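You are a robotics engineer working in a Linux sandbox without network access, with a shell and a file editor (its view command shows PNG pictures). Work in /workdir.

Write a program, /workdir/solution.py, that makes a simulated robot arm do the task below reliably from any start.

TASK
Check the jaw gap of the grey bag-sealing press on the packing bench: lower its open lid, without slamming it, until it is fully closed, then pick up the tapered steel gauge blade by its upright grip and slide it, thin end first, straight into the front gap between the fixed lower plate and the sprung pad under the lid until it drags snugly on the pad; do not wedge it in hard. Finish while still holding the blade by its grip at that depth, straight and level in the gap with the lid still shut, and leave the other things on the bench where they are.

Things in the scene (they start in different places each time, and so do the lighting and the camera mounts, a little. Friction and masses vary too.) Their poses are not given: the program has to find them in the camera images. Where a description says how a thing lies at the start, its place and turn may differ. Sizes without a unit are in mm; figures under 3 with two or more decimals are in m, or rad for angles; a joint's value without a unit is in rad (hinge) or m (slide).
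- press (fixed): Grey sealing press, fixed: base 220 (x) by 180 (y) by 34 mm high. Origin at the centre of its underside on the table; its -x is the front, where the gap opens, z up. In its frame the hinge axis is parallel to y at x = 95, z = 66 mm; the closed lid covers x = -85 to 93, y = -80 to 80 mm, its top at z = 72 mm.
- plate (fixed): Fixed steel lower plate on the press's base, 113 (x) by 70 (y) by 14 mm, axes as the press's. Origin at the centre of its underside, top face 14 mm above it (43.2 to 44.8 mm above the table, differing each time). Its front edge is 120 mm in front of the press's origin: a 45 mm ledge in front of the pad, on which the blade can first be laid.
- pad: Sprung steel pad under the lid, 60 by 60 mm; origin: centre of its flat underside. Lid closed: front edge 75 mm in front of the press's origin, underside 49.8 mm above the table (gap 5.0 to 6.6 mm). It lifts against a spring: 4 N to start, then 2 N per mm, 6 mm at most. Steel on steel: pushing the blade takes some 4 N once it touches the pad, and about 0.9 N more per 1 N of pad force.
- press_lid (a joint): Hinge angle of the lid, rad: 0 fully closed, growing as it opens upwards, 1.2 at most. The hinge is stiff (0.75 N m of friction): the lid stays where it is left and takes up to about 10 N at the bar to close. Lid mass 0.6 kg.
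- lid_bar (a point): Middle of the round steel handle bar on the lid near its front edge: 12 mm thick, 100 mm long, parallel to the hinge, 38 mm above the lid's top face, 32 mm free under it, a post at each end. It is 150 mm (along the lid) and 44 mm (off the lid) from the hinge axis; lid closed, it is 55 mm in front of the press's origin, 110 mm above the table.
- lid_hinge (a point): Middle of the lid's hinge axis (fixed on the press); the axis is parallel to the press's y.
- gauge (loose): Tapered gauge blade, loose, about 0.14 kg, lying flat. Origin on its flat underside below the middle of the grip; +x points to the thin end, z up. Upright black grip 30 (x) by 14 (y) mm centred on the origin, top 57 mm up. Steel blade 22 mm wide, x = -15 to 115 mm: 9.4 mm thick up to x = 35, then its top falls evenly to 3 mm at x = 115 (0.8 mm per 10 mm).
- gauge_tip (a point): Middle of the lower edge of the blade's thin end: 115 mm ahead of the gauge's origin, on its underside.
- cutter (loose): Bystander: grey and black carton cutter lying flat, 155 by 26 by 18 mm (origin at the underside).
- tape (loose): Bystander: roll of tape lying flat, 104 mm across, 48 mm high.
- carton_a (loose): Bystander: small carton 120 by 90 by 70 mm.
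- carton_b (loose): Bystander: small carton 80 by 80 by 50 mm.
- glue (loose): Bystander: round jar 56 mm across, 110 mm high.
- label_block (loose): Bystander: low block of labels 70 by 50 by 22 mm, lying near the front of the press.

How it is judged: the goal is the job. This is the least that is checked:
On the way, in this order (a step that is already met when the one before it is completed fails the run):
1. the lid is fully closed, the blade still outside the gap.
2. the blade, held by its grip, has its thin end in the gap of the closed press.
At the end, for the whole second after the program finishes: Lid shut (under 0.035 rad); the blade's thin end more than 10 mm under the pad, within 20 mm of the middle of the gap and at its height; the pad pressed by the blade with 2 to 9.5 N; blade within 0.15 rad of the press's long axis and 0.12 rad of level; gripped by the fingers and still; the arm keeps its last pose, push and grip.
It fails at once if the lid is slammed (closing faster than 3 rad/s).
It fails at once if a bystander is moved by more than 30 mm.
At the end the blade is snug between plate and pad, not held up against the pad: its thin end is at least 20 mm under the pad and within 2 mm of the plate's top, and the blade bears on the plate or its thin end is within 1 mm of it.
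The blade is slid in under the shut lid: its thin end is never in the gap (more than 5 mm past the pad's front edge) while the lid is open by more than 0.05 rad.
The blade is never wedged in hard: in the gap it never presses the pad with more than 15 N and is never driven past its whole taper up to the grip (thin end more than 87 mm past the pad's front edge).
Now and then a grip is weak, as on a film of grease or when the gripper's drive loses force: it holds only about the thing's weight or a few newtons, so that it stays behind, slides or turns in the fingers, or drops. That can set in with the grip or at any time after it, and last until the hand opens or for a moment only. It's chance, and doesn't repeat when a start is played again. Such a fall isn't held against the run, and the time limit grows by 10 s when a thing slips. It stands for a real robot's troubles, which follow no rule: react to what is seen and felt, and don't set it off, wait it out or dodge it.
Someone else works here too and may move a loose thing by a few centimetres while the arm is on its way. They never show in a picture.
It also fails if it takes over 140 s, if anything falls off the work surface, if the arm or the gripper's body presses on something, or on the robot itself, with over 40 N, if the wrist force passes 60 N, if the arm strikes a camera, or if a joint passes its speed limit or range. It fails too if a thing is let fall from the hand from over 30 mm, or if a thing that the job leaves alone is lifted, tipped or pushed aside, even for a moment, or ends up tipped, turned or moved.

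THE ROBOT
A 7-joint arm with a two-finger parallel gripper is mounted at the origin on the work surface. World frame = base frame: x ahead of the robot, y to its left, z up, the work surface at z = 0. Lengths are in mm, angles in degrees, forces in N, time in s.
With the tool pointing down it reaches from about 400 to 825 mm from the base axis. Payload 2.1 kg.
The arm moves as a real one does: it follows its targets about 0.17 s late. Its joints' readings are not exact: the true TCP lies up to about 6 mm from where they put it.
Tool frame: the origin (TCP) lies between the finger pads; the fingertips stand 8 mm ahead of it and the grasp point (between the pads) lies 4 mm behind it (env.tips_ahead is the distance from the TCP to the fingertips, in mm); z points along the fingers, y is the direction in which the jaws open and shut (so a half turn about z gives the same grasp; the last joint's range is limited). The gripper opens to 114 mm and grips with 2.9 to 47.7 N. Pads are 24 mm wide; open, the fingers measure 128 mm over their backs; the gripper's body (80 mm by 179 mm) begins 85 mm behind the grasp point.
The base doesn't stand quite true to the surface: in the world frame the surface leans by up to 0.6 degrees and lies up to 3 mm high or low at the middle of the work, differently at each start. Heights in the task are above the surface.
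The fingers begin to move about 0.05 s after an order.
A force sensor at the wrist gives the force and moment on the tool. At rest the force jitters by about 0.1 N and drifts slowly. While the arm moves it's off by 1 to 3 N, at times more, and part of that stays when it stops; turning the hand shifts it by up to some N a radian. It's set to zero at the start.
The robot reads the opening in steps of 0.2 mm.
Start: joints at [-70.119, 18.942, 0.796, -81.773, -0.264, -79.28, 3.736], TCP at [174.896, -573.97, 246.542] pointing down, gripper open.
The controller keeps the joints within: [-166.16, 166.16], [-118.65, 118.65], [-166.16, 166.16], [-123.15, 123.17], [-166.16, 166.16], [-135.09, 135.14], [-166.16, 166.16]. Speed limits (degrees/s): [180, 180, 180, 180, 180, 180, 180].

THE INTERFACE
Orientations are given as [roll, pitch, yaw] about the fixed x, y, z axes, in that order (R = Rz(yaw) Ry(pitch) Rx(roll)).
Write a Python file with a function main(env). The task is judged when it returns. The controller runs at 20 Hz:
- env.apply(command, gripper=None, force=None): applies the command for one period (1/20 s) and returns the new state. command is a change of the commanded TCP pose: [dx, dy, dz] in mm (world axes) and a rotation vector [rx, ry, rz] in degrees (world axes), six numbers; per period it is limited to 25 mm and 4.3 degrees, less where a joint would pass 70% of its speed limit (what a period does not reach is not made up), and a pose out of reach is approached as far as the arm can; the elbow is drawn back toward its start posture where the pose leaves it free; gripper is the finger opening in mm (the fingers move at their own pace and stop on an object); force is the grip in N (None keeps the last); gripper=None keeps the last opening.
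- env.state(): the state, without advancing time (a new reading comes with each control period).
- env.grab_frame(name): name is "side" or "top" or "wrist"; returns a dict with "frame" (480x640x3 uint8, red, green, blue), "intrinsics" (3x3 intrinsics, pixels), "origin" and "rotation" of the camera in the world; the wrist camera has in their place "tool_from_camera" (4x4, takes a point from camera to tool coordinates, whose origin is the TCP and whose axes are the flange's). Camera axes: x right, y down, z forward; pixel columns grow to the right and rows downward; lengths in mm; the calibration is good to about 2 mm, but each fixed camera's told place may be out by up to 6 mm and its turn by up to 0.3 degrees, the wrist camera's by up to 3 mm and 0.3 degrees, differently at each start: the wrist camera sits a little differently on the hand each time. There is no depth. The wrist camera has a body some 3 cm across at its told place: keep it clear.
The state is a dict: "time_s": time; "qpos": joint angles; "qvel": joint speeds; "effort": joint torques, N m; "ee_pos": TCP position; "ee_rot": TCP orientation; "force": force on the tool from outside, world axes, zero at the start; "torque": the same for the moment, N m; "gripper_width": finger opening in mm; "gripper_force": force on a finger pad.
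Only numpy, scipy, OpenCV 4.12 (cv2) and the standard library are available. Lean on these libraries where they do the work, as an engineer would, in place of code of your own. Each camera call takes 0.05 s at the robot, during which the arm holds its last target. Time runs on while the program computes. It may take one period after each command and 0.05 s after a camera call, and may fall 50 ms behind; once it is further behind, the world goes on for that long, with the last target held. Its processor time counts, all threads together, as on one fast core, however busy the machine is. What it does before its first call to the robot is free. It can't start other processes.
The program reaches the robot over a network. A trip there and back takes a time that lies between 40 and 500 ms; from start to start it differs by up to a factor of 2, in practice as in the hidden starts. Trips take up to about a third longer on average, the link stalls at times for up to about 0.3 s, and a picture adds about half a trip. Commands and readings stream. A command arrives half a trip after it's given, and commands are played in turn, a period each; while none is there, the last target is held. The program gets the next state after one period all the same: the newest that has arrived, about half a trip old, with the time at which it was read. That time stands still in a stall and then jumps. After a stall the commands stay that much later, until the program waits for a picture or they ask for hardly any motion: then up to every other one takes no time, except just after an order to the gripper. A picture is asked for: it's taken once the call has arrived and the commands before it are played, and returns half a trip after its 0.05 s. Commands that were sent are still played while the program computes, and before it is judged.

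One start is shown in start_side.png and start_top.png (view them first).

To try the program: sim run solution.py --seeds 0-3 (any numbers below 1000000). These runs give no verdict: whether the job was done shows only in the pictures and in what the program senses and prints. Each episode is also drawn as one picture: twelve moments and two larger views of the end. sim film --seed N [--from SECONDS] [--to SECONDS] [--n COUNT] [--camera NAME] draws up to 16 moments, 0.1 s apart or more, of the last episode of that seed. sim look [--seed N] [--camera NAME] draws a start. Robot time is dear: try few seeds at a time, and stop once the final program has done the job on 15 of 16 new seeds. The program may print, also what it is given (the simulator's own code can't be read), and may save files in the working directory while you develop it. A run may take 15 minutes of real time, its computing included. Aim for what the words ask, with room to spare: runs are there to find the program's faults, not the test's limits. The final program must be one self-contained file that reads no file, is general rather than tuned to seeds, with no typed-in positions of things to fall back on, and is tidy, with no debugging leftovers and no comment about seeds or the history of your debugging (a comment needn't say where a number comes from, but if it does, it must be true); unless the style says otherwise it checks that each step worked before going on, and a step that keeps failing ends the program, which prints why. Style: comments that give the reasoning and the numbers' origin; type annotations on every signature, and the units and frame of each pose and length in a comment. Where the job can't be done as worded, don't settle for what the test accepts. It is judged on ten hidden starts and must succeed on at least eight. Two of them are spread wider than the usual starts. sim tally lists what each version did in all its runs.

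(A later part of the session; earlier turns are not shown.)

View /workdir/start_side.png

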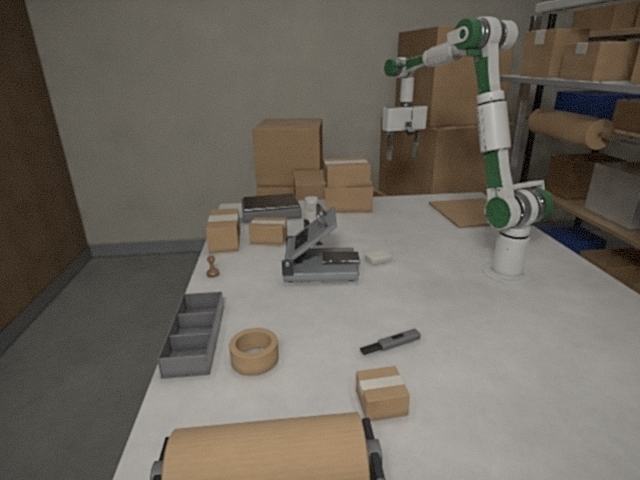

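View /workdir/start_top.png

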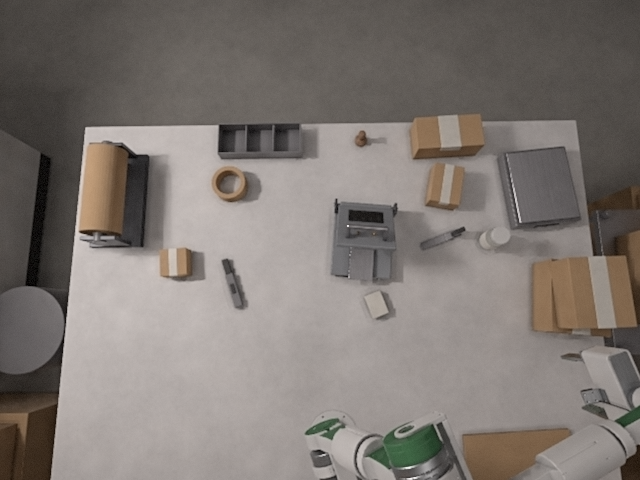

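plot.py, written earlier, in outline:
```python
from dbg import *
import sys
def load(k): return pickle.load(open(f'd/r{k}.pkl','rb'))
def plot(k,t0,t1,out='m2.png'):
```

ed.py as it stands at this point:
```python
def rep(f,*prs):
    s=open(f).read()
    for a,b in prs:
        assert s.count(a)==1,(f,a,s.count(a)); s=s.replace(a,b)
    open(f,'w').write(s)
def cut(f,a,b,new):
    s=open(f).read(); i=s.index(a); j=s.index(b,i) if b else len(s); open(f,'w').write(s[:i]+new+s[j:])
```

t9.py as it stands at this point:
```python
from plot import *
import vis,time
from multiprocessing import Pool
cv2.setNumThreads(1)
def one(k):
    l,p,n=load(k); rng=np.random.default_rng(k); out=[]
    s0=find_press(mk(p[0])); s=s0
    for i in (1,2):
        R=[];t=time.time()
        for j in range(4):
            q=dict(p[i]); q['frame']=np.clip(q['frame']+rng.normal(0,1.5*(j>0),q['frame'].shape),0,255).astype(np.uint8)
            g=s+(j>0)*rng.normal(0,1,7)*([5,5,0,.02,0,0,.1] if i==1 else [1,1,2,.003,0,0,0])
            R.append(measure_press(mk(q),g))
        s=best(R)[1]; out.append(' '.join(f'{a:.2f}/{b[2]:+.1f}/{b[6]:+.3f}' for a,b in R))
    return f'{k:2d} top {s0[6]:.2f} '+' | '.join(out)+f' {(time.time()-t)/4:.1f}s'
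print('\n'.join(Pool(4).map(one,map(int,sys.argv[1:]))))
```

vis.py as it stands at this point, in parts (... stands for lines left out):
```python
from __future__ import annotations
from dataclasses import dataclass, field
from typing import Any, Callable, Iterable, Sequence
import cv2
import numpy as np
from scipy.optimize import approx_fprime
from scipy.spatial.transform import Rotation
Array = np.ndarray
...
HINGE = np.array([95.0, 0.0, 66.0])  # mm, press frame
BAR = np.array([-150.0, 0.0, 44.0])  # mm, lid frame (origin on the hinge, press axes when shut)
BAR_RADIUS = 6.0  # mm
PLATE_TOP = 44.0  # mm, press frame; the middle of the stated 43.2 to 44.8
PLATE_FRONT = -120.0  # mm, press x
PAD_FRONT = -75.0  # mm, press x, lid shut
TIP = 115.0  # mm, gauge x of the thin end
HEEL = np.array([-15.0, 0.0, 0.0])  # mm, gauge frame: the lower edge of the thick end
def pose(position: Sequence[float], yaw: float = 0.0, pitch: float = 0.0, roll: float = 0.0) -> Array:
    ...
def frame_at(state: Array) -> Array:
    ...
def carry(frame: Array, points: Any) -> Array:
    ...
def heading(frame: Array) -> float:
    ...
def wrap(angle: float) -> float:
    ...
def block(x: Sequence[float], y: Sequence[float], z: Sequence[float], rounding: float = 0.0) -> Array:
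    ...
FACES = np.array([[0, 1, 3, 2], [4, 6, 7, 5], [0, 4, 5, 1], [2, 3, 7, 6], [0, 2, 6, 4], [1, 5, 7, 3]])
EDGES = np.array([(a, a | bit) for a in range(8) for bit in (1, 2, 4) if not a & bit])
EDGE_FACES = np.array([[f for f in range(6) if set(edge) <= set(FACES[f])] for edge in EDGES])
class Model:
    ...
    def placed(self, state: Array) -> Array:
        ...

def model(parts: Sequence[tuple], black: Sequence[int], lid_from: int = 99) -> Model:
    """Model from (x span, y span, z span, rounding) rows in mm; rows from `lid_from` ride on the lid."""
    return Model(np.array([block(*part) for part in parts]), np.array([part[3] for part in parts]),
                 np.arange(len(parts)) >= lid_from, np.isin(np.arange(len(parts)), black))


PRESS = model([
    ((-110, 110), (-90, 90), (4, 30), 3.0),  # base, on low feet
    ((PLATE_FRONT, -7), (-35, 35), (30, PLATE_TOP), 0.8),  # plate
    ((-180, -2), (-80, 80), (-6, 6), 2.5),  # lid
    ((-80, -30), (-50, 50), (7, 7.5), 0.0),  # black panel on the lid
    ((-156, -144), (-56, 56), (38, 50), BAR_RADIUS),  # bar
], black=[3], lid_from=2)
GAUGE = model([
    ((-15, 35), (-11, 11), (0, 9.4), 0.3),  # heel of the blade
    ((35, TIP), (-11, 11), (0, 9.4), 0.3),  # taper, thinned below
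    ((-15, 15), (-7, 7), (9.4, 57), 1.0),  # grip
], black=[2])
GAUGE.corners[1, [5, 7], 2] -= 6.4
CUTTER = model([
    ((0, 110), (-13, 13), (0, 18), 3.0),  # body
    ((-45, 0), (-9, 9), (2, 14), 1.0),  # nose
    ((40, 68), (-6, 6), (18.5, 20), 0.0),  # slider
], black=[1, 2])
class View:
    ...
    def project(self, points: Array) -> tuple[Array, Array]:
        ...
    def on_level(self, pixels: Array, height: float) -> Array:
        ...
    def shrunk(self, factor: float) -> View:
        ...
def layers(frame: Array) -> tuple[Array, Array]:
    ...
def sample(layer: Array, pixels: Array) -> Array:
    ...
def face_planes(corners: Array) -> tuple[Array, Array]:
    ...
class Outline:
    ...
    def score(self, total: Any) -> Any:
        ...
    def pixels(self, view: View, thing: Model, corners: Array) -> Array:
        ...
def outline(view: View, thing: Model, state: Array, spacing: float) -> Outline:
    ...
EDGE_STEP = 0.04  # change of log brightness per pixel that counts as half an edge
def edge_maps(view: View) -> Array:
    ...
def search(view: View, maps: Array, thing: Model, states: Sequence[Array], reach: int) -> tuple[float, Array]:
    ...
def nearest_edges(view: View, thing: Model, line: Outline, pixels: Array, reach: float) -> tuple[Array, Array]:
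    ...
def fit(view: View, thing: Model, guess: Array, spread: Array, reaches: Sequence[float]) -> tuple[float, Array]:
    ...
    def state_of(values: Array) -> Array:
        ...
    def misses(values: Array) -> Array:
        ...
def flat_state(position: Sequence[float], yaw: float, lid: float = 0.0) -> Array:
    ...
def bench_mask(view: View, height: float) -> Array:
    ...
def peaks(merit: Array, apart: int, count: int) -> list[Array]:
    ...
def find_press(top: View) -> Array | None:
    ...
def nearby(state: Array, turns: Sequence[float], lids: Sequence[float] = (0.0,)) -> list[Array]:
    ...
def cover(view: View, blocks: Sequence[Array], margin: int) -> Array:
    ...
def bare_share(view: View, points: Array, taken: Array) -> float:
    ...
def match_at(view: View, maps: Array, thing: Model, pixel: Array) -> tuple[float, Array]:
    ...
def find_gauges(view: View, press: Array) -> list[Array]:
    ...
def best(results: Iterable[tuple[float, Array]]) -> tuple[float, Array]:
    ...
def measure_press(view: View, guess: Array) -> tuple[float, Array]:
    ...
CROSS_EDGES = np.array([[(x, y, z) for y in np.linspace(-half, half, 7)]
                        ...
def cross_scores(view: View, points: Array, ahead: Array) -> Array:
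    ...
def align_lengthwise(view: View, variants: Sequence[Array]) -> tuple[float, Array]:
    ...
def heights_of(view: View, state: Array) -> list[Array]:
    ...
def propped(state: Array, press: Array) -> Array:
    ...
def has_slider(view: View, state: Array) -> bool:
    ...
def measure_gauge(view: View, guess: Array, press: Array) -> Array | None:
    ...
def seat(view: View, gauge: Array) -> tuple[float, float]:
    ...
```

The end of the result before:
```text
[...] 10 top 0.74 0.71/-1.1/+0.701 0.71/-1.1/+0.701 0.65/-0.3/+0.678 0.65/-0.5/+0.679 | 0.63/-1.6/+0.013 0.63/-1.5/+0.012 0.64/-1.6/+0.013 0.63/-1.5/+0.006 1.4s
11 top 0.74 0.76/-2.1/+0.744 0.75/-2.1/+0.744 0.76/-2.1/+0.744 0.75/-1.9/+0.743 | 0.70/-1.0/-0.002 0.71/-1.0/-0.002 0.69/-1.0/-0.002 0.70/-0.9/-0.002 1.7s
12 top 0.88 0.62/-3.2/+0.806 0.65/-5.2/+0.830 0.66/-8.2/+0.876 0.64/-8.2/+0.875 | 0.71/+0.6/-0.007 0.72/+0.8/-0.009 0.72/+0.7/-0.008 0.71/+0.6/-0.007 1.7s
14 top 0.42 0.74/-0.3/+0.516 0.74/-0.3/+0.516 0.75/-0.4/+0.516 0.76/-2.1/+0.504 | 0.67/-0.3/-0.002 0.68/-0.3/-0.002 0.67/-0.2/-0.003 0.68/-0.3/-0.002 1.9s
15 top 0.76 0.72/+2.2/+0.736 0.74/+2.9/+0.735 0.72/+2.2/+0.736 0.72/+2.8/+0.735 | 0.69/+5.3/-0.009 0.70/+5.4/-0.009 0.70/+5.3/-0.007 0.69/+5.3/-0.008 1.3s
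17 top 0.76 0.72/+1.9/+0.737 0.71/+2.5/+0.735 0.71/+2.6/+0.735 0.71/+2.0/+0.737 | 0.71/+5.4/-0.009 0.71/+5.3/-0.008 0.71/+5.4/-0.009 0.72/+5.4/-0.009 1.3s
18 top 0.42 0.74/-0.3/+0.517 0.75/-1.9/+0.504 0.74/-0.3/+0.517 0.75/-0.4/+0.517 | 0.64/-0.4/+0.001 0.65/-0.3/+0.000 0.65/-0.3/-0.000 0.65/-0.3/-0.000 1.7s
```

```bash
cd /workdir && export OMP_NUM_THREADS=1; cat > t10.py <<'E'
from plot import *
l,p,n=load(int(sys.argv[1])); s0=find_press(mk(p[0])); v=mk(p[1]); a,s=measure_press(v,s0); b,c=measure_press(mk(p[2]),s)
print(s0,a,s,b,c,sep='\n')
bar=lambda s: carry(frame_at(s)@pose(HINGE,pitch=s[6]),BAR)
out=[]
for lid in np.arange(0.7,0.95,0.02):
    g=c.copy(); g[6]=lid
    sc,q=fit(v,PRESS,g,np.array([2,2,1,.01,.004,.004,.2]),(4,3,2,2)); out.append((sc,q)); print(round(lid,2),round(sc,2),q,bar(q))
q=best(out)[1]; print(bar(s),bar(q))
cv2.imwrite('m.png',np.hstack([draw(v,[(PRESS,s)],2,7)[:,200:1100],draw(v,[(PRESS,q)],2,7)[:,200:1100]]))
E
python t10.py 12
```

View /workdir/m.png

```text
[633.063 -35.17    0.     -0.255   0.      0.      0.881]
0.6228554844856262
[635.838 -38.61   -3.242  -0.264   0.004  -0.      0.806]
0.7113101482391357
[635.12  -38.26    0.548  -0.263   0.011  -0.002  -0.006]
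0.7 0.38 [634.884 -38.381   1.224  -0.266   0.011  -0.003   0.714] [647.156 -41.095 198.541]
0.72 0.39 [634.901 -38.442   1.325  -0.266   0.011  -0.003   0.732] [649.504 -41.903 200.17 ]
0.74 0.46 [634.83  -38.388   1.207  -0.266   0.01   -0.002   0.744] [650.877 -42.318 201.028]
0.76 0.51 [635.2   -38.21    1.285  -0.262   0.013   0.      0.769] [654.921 -43.599 203.008]
0.78 0.59 [635.208 -38.087   0.477  -0.262   0.014   0.      0.785] [657.351 -44.039 203.323]
0.8 0.63 [635.076 -38.06    0.118  -0.263   0.014  -0.001   0.797] [658.772 -44.269 203.791]
0.82 0.62 [635.088 -38.082   0.009  -0.263   0.014  -0.001   0.796] [658.802 -44.301 203.67 ]
0.84 0.5 [634.875 -37.923   0.514  -0.263   0.012  -0.001   0.827] [662.228 -45.152 206.397]
0.86 0.41 [633.627 -37.58    0.327  -0.26    0.009  -0.002   0.868] [666.2   -45.874 208.94 ]
0.88 0.44 [632.663 -37.404   0.436  -0.262   0.01   -0.002   0.895] [668.974 -46.747 210.612]
0.9 0.35 [632.392 -37.311   0.61   -0.262   0.009  -0.002   0.904] [669.882 -46.885 211.36 ]
0.92 0.33 [634.716 -37.957   0.53   -0.263   0.012  -0.002   0.925] [675.748 -48.552 212.351]
0.94 0.39 [634.627 -37.998   0.45   -0.263   0.011  -0.002   0.956] [679.913 -49.718 213.828]
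[658.642 -44.731 201.332] [658.772 -44.269 203.791]
```

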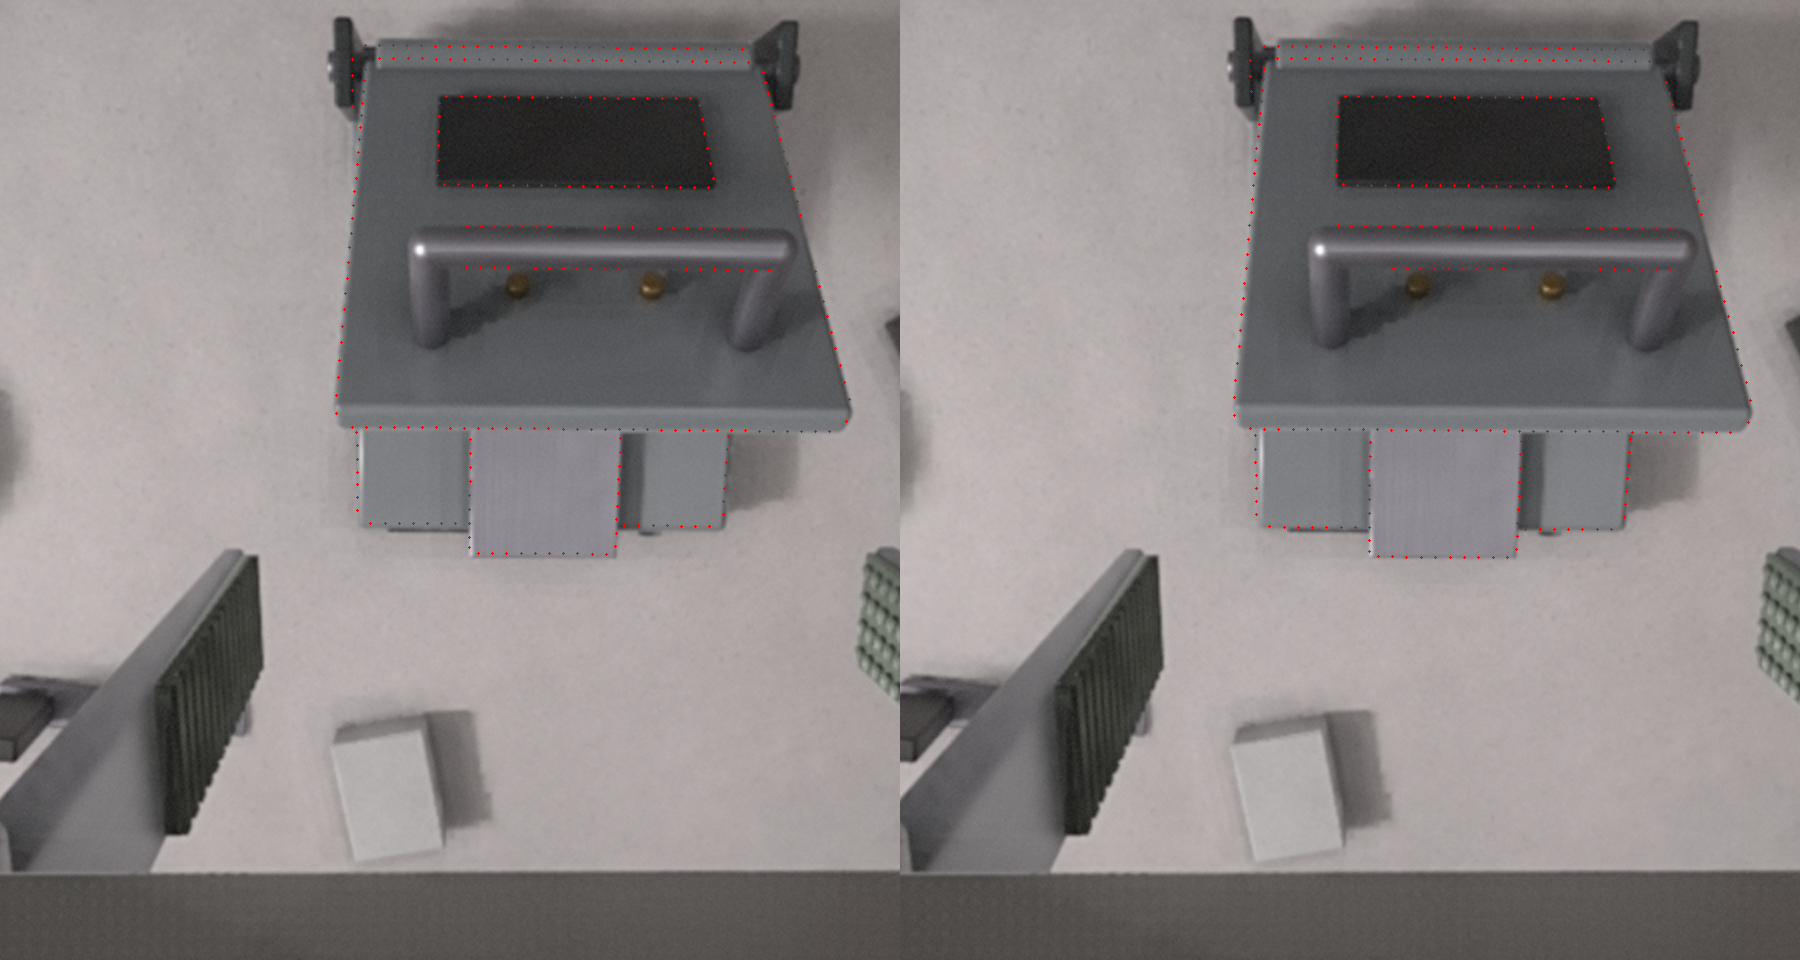

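```bash
cd /workdir && export OMP_NUM_THREADS=1; cat > t11.py <<'E'
from plot import *
import vis
base=[((-110, 110), (-90, 90), (4, 30), 3.0),((PLATE_FRONT, -7), (-35, 35), (30, PLATE_TOP), 0.8)]
lid=[((-180, -2), (-80, 80), (-6, 6), 2.5),((-80, -30), (-50, 50), (7, 7.5), 0.0),((-156, -144), (-56, 56), (38, 50), BAR_RADIUS)]
V=[]
for k in (0,1,2,8,11,12,14):
    l,p,n=load(k); s=find_press(mk(p[0]))
    for i in (1,2):
        v=mk(p[i]); s=measure_press(v,s)[1]; V.append((v,s))
pickle.dump(V,open('V.pkl','wb'))
for r in (0,6,7,8,9,10,11,12):
    M=model(base+([((95-r,95+r),(-80,80),(66-r,66+r),r)] if r else [])+lid,black=[3+(r>0)],lid_from=2+(r>0))
    print(r,np.array([fit(v,M,s,np.array([10, 10, 5, 0.1, 0.008, 0.008, 0.2]),(3,2,2))[0] for v,s in V]).round(2))
ims=[]
for v,s in V[8:12]:
    c=v.project(carry(frame_at(s),HINGE))[0].astype(int); im=draw(v,[(PRESS,s)],4,6)
    x,y=max(c[0]*4-700,0),max(c[1]*4-150,0); ims.append(cv2.resize(im[y:y+300,x:x+1400],(1400,300)))
cv2.imwrite('m.png',np.vstack(ims))
E
python t11.py
```

View /workdir/m.png

```text
0 [0.67 0.71 0.75 0.69 0.73 0.71 0.77 0.66 0.75 0.7  0.61 0.71 0.73 0.67]
6 [0.79 0.74 0.8  0.74 0.8  0.73 0.85 0.72 0.84 0.74 0.67 0.72 0.81 0.74]
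7 [0.79 0.7  0.8  0.75 0.8  0.76 0.85 0.7  0.84 0.74 0.67 0.75 0.81 0.68]
8 [0.79 0.69 0.8  0.72 0.8  0.75 0.85 0.74 0.84 0.72 0.67 0.71 0.81 0.76]
9 [0.79 0.67 0.8  0.77 0.8  0.78 0.85 0.73 0.84 0.77 0.67 0.78 0.81 0.76]
10 [0.79 0.7  0.8  0.68 0.8  0.72 0.85 0.64 0.84 0.66 0.68 0.69 0.81 0.69]
11 [0.79 0.69 0.8  0.67 0.8  0.69 0.85 0.64 0.84 0.68 0.68 0.68 0.81 0.69]
12 [0.79 0.68 0.8  0.67 0.8  0.68 0.85 0.65 0.85 0.67 0.68 0.68 0.81 0.68]
```

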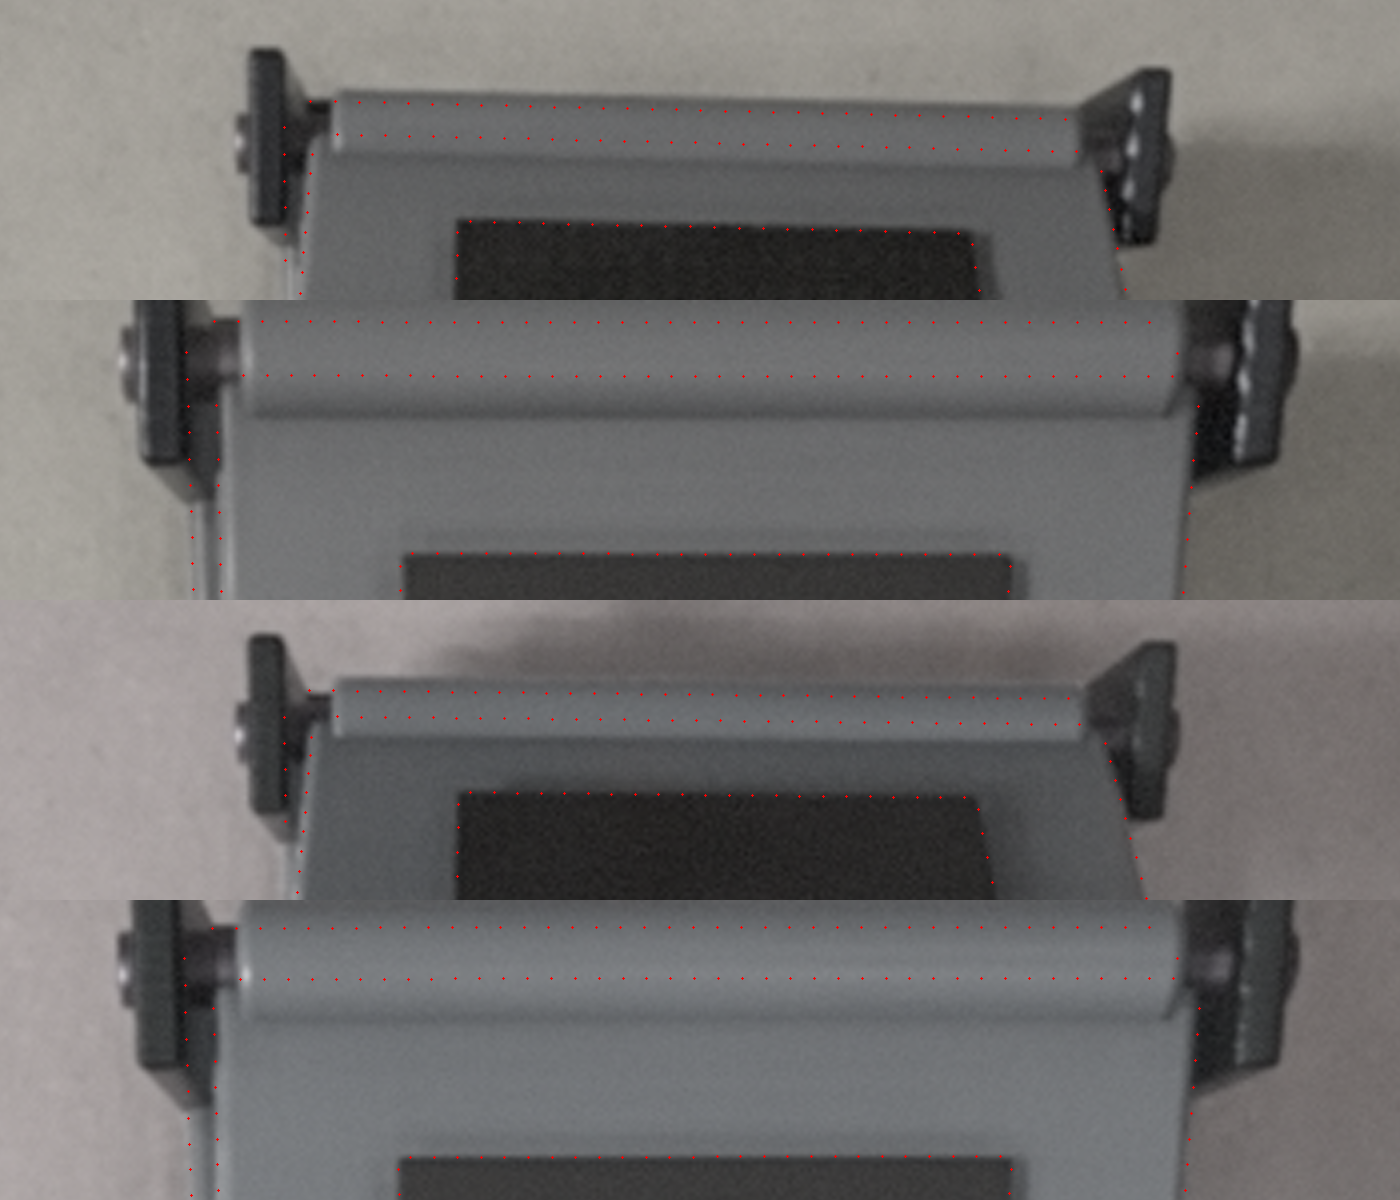

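```bash
cd /workdir && export OMP_NUM_THREADS=1; python - <<'E'
from ed import *
rep('vis.py',('''PLATE_TOP), 0.8),  # plate
''','''PLATE_TOP), 0.8),  # plate
    ((86, 104), (-80, 80), (57, 75), 9.0),  # barrel of the hinge
'''),('black=[3], lid_from=2','black=[4], lid_from=3'),('PRESS = model([','# Sizes that the task does not state (feet, barrel, panel, rounding, parts of the cutter) are from pictures.\nPRESS = model(['))
E
python t9.py 0 1 2 3 5 6 8 10 11 12 14 15 17 18; cat t3.py
```

```text
 0 top 0.71 0.79/+2.5/+0.681 0.79/+2.4/+0.682 0.79/+2.3/+0.682 0.79/+2.6/+0.681 | 0.67/+3.2/+0.003 0.67/+3.2/+0.003 0.67/+3.2/+0.003 0.68/+3.2/+0.004 1.3s
 1 top 0.84 0.80/+1.2/+0.819 0.80/+1.3/+0.819 0.80/+1.3/+0.819 0.79/+1.3/+0.819 | 0.78/+2.4/-0.005 0.79/+2.4/-0.005 0.78/+2.4/-0.005 0.78/+2.4/-0.005 1.3s
 2 top 0.76 0.79/-2.4/+0.674 0.80/-2.3/+0.674 0.80/-2.3/+0.674 0.80/-2.4/+0.674 | 0.79/-1.3/+0.002 0.79/-1.4/+0.003 0.79/-1.4/+0.002 0.78/-1.4/+0.002 1.8s
 3 top 0.76 0.80/-3.4/+0.685 0.80/-3.4/+0.686 0.80/-3.4/+0.685 0.79/-3.4/+0.685 | 0.67/-2.3/-0.027 0.67/-2.2/-0.030 0.66/-2.5/-0.025 0.68/-2.3/-0.029 1.4s
 5 top 0.57 0.74/-3.6/+0.553 0.74/-3.5/+0.553 0.74/-3.6/+0.553 0.74/-3.6/+0.553 | 0.73/-2.8/-0.009 0.73/-2.8/-0.009 0.73/-2.8/-0.010 0.73/-2.9/-0.008 1.4s
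 6 top 0.80 0.87/+1.2/+0.799 0.87/+1.4/+0.799 0.87/+1.3/+0.799 0.88/+1.3/+0.799 | 0.76/+2.8/-0.025 0.75/+2.9/-0.027 0.76/+2.9/-0.025 0.76/+2.8/-0.025 1.9s
 8 top 0.70 0.85/-0.6/+0.677 0.85/-0.5/+0.677 0.85/-0.5/+0.677 0.85/-0.5/+0.676 | 0.73/+1.2/-0.006 0.74/+1.4/-0.007 0.74/+1.4/-0.007 0.73/+1.5/-0.008 1.5s
10 top 0.75 0.80/-0.6/+0.698 0.81/-0.4/+0.697 0.81/-0.5/+0.698 0.81/-0.6/+0.698 | 0.64/+0.8/-0.027 0.65/+0.7/-0.026 0.64/+0.8/-0.027 0.64/+0.8/-0.027 1.5s
11 top 0.77 0.86/-1.8/+0.743 0.86/-1.9/+0.743 0.86/-1.8/+0.743 0.86/-1.9/+0.743 | 0.78/-0.8/-0.002 0.78/-0.8/-0.002 0.78/-0.8/-0.002 0.78/-0.8/-0.003 1.7s
12 top 0.88 0.69/-2.7/+0.809 0.69/-2.7/+0.808 0.69/-2.7/+0.809 0.69/-2.7/+0.808 | 0.78/+0.6/-0.008 0.78/+0.5/-0.006 0.78/+0.6/-0.007 0.78/+0.6/-0.008 1.6s
14 top 0.54 0.83/-2.0/+0.504 0.82/-0.3/+0.517 0.83/-0.3/+0.517 0.83/-2.0/+0.504 | 0.77/+0.6/-0.011 0.77/+0.5/-0.009 0.77/+0.7/-0.010 0.77/+0.6/-0.011 1.5s
15 top 0.75 0.78/+2.7/+0.734 0.79/+2.9/+0.734 0.79/+2.9/+0.734 0.78/+2.9/+0.734 | 0.74/+5.4/-0.008 0.75/+5.2/-0.007 0.74/+5.3/-0.008 0.74/+5.3/-0.008 1.8s
17 top 0.75 0.78/+2.8/+0.735 0.80/+2.9/+0.734 0.77/+2.2/+0.736 0.79/+2.8/+0.734 | 0.75/+5.4/-0.009 0.75/+5.5/-0.010 0.76/+5.5/-0.009 0.74/+5.3/-0.009 1.7s
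18 top 0.54 0.82/-1.7/+0.505 0.82/-1.7/+0.505 0.82/-0.3/+0.517 0.82/-2.0/+0.504 | 0.75/+0.1/-0.002 0.75/+0.1/-0.003 0.75/+0.2/-0.004 0.75/+0.2/-0.004 1.5s
from dbg import *
import time,sys
from multiprocessing import Pool
cv2.setNumThreads(1)
f0=pickle.load(open('d/s0_3.pkl','rb'))['top']
def one(i):
    f=dict(f0,frame=cv2.imread(f'pics/look_{i}.png')[...,::-1].copy())
    v=mk(f);v.hand=carry(T([175,-574,246],[180,0,-73]),[block((-45,85),(-95,95),(-250,12))]);t=time.time();p=find_press(v);t1=time.time()
    if p is None: print(i,'nopress');return v.img[110:370,110:570,::-1]
    sc=fit([v],PRESS,p,np.array([10,10,0,.1,0,0,.2]),(2,))[0]
    g=find_gauges(v,p);t2=time.time()
    print(i,round(sc,2),p[[0,1,3,6]],f'{t1-t:.1f} {t2-t1:.1f}',len(g),flush=True)
    im=draw(v,[(PRESS,p),(GAUGE,g[0]),(GAUGE,g[1])],2,3)[220:740,220:1140]
    im=cv2.resize(im,None,fx=.5,fy=.5,interpolation=cv2.INTER_AREA);cv2.putText(im,str(i),(5,250),0,.6,(0,0,0));return im
ims=Pool(4).map(one,range(9,81))
hard=[12,15,18,22,23,33,34,44,52,61,67,68,77,64,48,38,75,11,21,16,74,76,46,51]
cv2.imwrite('m.png',np.vstack([np.hstack([ims[k-9] for k in hard[i:i+4]]) for i in range(0,24,4)]))
rest=[im[40:250,40:430] for k,im in zip(range(9,81),ims) if k not in hard]
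cv2.imwrite('m2.png',np.vstack([np.hstack(rest[i:i+6]) for i in range(0,48,6)]))
```

```bash
cd /workdir && export OMP_NUM_THREADS=1; sed -i 's/fit(\[v\]/fit(v/' t3.py; python t3.py | sort -n | awk '{print}' | column -c 200
```

View /workdir/m.png

```text
bash: column: command not found
```

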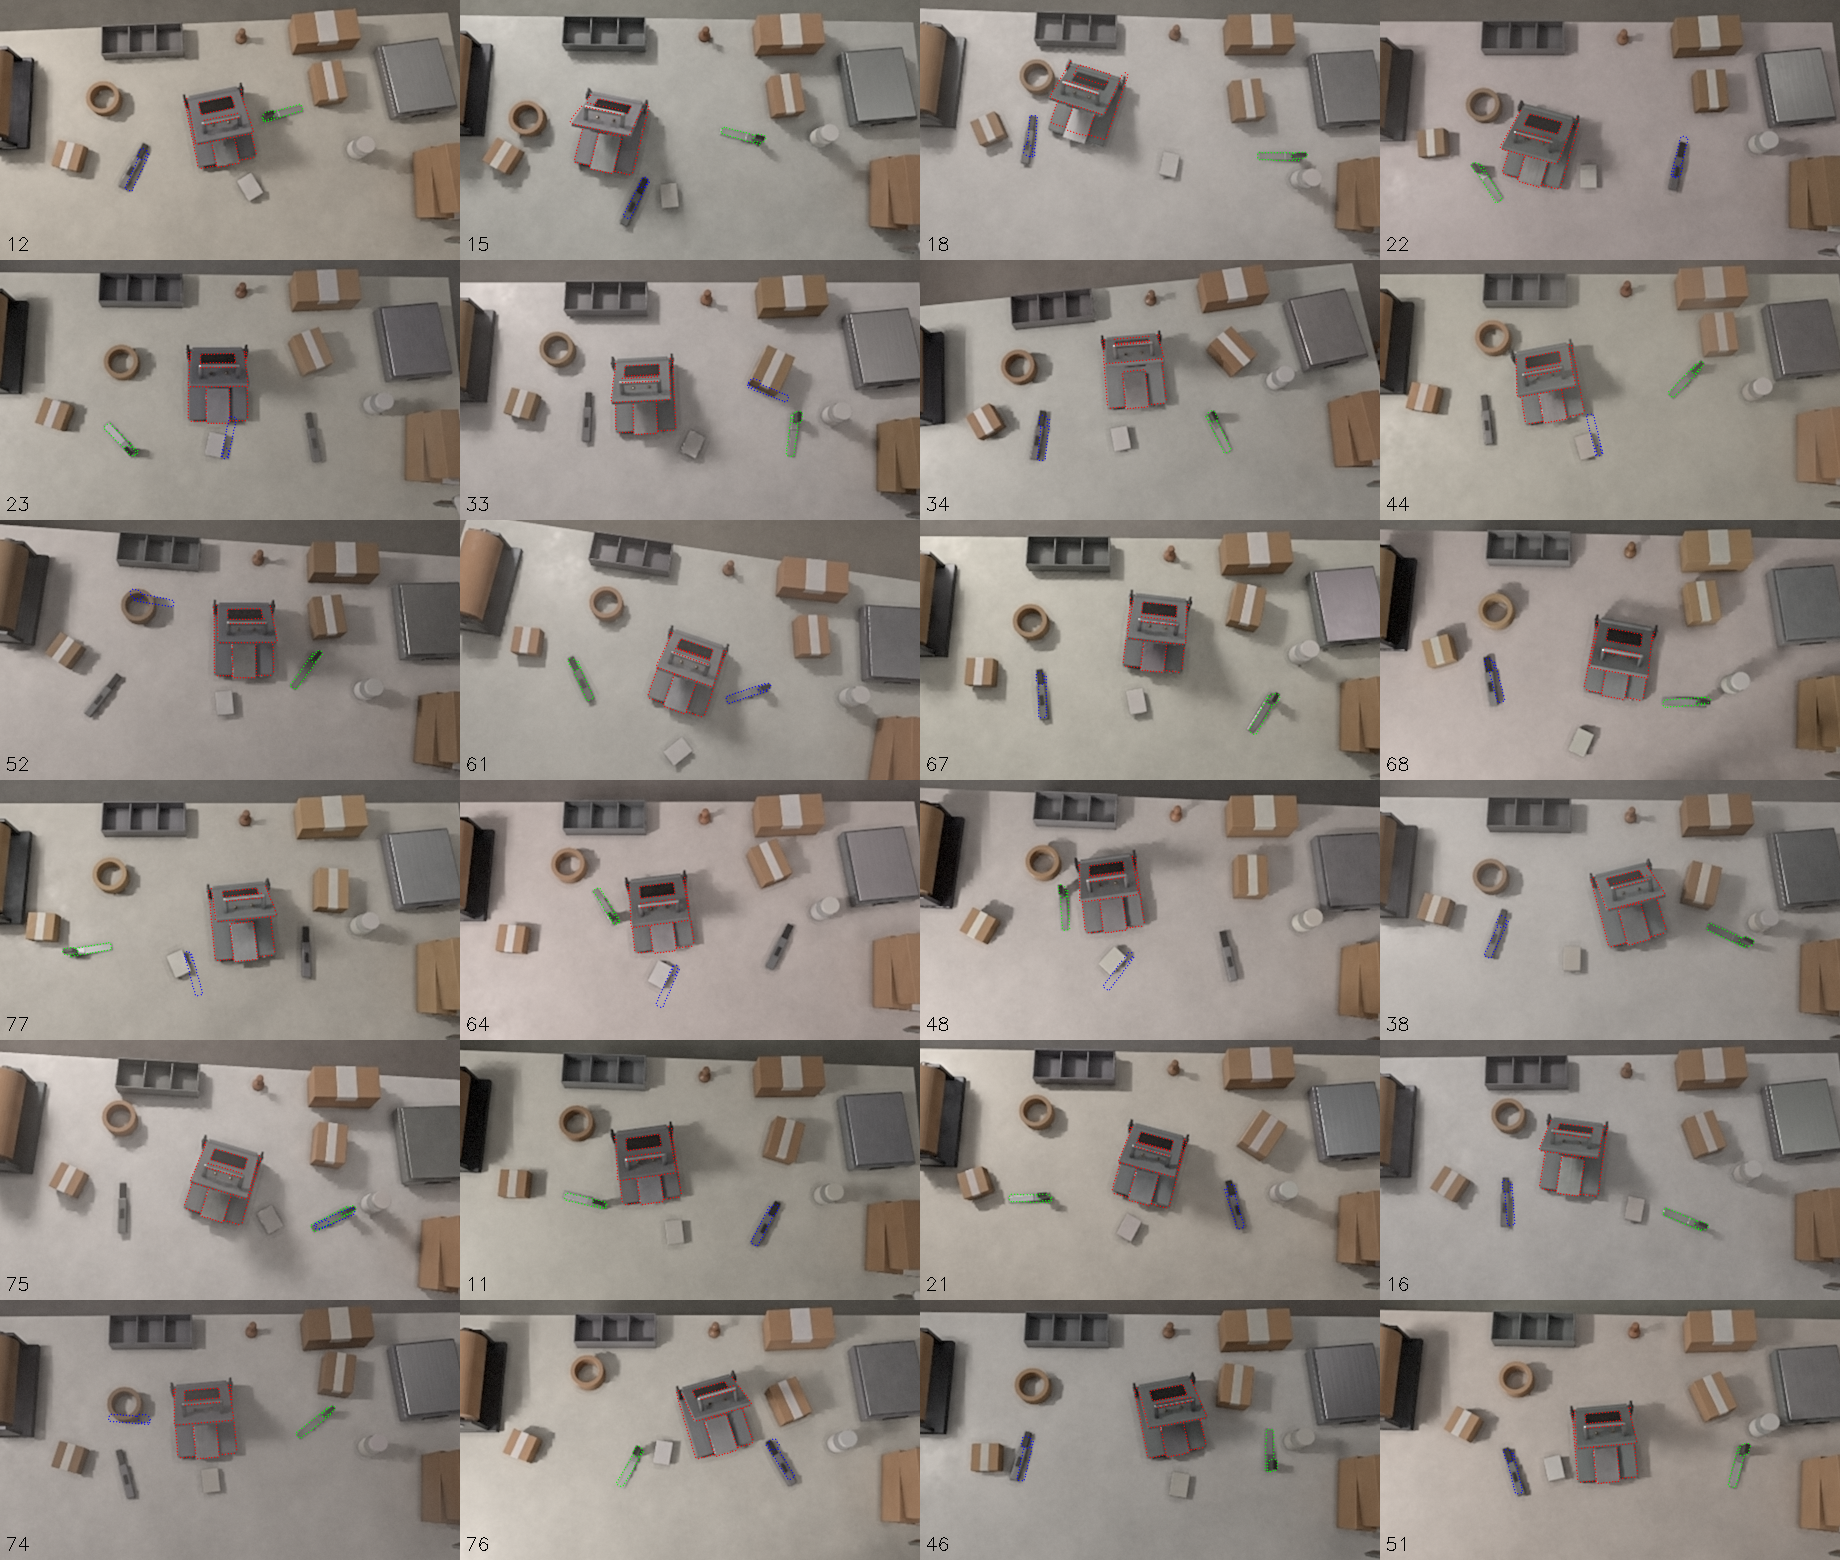

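```bash
cd /workdir && export OMP_NUM_THREADS=1; python t3.py | sort -n | paste - - - ; ls -la m.png
```

View /workdir/m.png

```text
9 0.81 [555.042  64.576  -0.065   0.743] 1.5 1.9 4	10 0.7 [600.024  91.6    -0.249   0.889] 0.6 1.9 5	11 0.78 [569.21  108.028   0.165   0.544] 0.6 1.6 3
12 0.75 [563.644   7.252   0.231   0.556] 0.6 1.7 5	13 0.73 [639.15    8.986  -0.219   0.651] 0.9 1.7 4	14 0.75 [588.351  47.613  -0.323   0.862] 1.5 1.6 3
15 0.68 [540.812 216.533  -0.2     0.871] 0.6 1.7 3	16 0.84 [595.563  88.913  -0.114   0.808] 0.6 2.0 4	17 0.82 [ 594.776 -100.612    0.213    0.691] 1.0 2.3 4
18 0.62 [655.681 166.967  -0.285   0.512] 1.0 2.5 3	19 0.8 [576.44   24.969  -0.163   0.562] 1.7 2.8 5	20 0.79 [613.641 -30.692  -0.085   0.747] 1.0 2.3 4
21 0.8 [569.292 -22.145  -0.25    0.712] 1.0 2.4 4	22 0.64 [500.717 185.658  -0.245   0.642] 1.0 2.6 4	23 0.85 [572.227  14.406   0.031   0.757] 0.6 1.7 4
24 0.84 [494.895  84.565  -0.052   0.936] 1.3 2.3 5	25 0.86 [ 601.893 -122.41     0.055    0.628] 1.0 2.3 4	26 0.78 [641.515   2.836  -0.235   0.758] 1.0 2.3 5
27 0.86 [ 570.305 -113.49     0.002    0.785] 0.9 2.3 3	28 0.71 [ 608.34  -106.021   -0.025    0.568] 0.8 1.9 4	29 0.75 [561.143  75.521   0.125   0.724] 0.7 1.7 4
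30 0.81 [642.981  68.244  -0.105   0.606] 0.8 2.0 4	31 0.77 [581.037  -0.194  -0.265   0.695] 0.8 2.4 3	32 0.75 [489.867  -0.199  -0.094   0.518] 0.9 1.8 3
33 0.86 [537.915 114.747   0.068   0.704] 0.9 2.3 5	34 0.58 [618.275  28.047   0.115   0.905] 1.2 2.4 3	35 0.89 [566.049  41.498  -0.073   0.811] 1.0 2.4 5
36 0.85 [537.975 -29.701  -0.139   0.65 ] 1.1 1.9 3	37 0.75 [475.203 151.325   0.155   0.706] 0.6 2.0 6	38 0.72 [573.506 -79.476   0.276   0.825] 0.6 1.6 4
39 0.78 [596.732  74.673  -0.06    0.612] 0.7 1.9 4	40 0.84 [530.854  80.546   0.158   0.6  ] 1.0 2.4 3	41 0.78 [ 539.778 -106.841    0.089    0.69 ] 0.9 1.7 4
42 0.82 [559.538  91.142  -0.086   0.852] 0.6 2.0 3	43 0.86 [518.663  30.886  -0.259   0.73 ] 0.6 1.6 3	44 0.79 [573.195 164.429   0.209   0.608] 0.7 2.1 4
45 0.76 [523.611  90.946   0.268   0.58 ] 1.0 2.6 4	46 0.82 [597.808 -83.863   0.211   0.654] 1.0 2.4 5	47 0.78 [558.464 -43.131   0.336   0.763] 1.0 2.4 4
48 0.82 [604.844  98.87    0.153   0.673] 1.0 2.4 4	49 0.82 [648.326  49.514   0.125   0.683] 0.6 1.6 4	50 0.9 [591.82   25.351  -0.19    0.754] 0.6 1.6 4
51 0.89 [514.848  -6.826   0.113   0.795] 0.6 1.7 3	52 0.86 [590.569 -64.252   0.032   0.717] 0.6 1.8 4	53 0.85 [639.19   57.334   0.31    0.667] 0.7 1.9 3
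54 0.79 [526.905  59.96   -0.168   0.652] 0.6 1.6 4	55 0.81 [513.635  54.921  -0.272   0.597] 0.6 1.7 4	56 0.76 [601.531   0.697   0.298   0.83 ] 0.6 1.6 3
57 0.72 [596.795  21.574   0.081   0.894] 0.7 1.8 4	58 0.8 [654.343  53.028  -0.154   0.53 ] 0.7 1.7 3	59 0.78 [576.887 -32.415   0.184   0.738] 0.6 1.6 5
60 0.84 [565.865  88.835  -0.104   0.644] 0.6 1.7 5	61 0.74 [485.394 -16.933  -0.319   0.78 ] 0.7 1.7 5	62 0.76 [614.551   6.507   0.055   0.655] 0.8 2.0 4
63 0.81 [588.912   8.9     0.295   0.667] 0.6 1.8 3	64 0.75 [543.521  67.617   0.151   0.603] 1.0 2.4 3	65 0.78 [524.529  29.169  -0.098   0.802] 1.0 2.3 4
66 0.79 [532.768 169.135   0.026   0.628] 1.0 2.2 4	67 0.86 [609.339 -41.328  -0.092   0.596] 0.6 1.8 4	68 0.86 [528.354 -53.563  -0.166   0.541] 0.6 1.6 4
69 0.87 [565.537 -42.849   0.095   0.698] 0.6 1.7 6	70 0.81 [514.481 -30.316  -0.068   0.553] 0.6 1.7 4	71 0.88 [517.165  37.107  -0.005   0.768] 0.7 1.8 4
72 0.77 [621.848  97.8     0.154   0.542] 0.8 2.5 4	73 0.8 [526.227  -5.348   0.288   0.792] 1.4 2.3 5	74 0.81 [587.035  55.704   0.107   0.721] 0.6 1.7 5
75 0.83 [519.359  -3.326  -0.276   0.651] 0.6 1.7 4	76 0.82 [599.694 -97.523   0.305   0.822] 0.6 1.7 2	77 0.82 [521.491 -58.226   0.116   0.882] 0.6 1.7 4
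78 0.76 [493.241 -92.338   0.149   0.833] 0.6 1.6 3	79 0.83 [628.35  159.586   0.146   0.592] 0.7 2.0 4	80 0.82 [619.687 -90.542  -0.126   0.667] 1.0 2.4 5
-rw-r--r-- 1 agent agent 3835953 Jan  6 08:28 m.png
```

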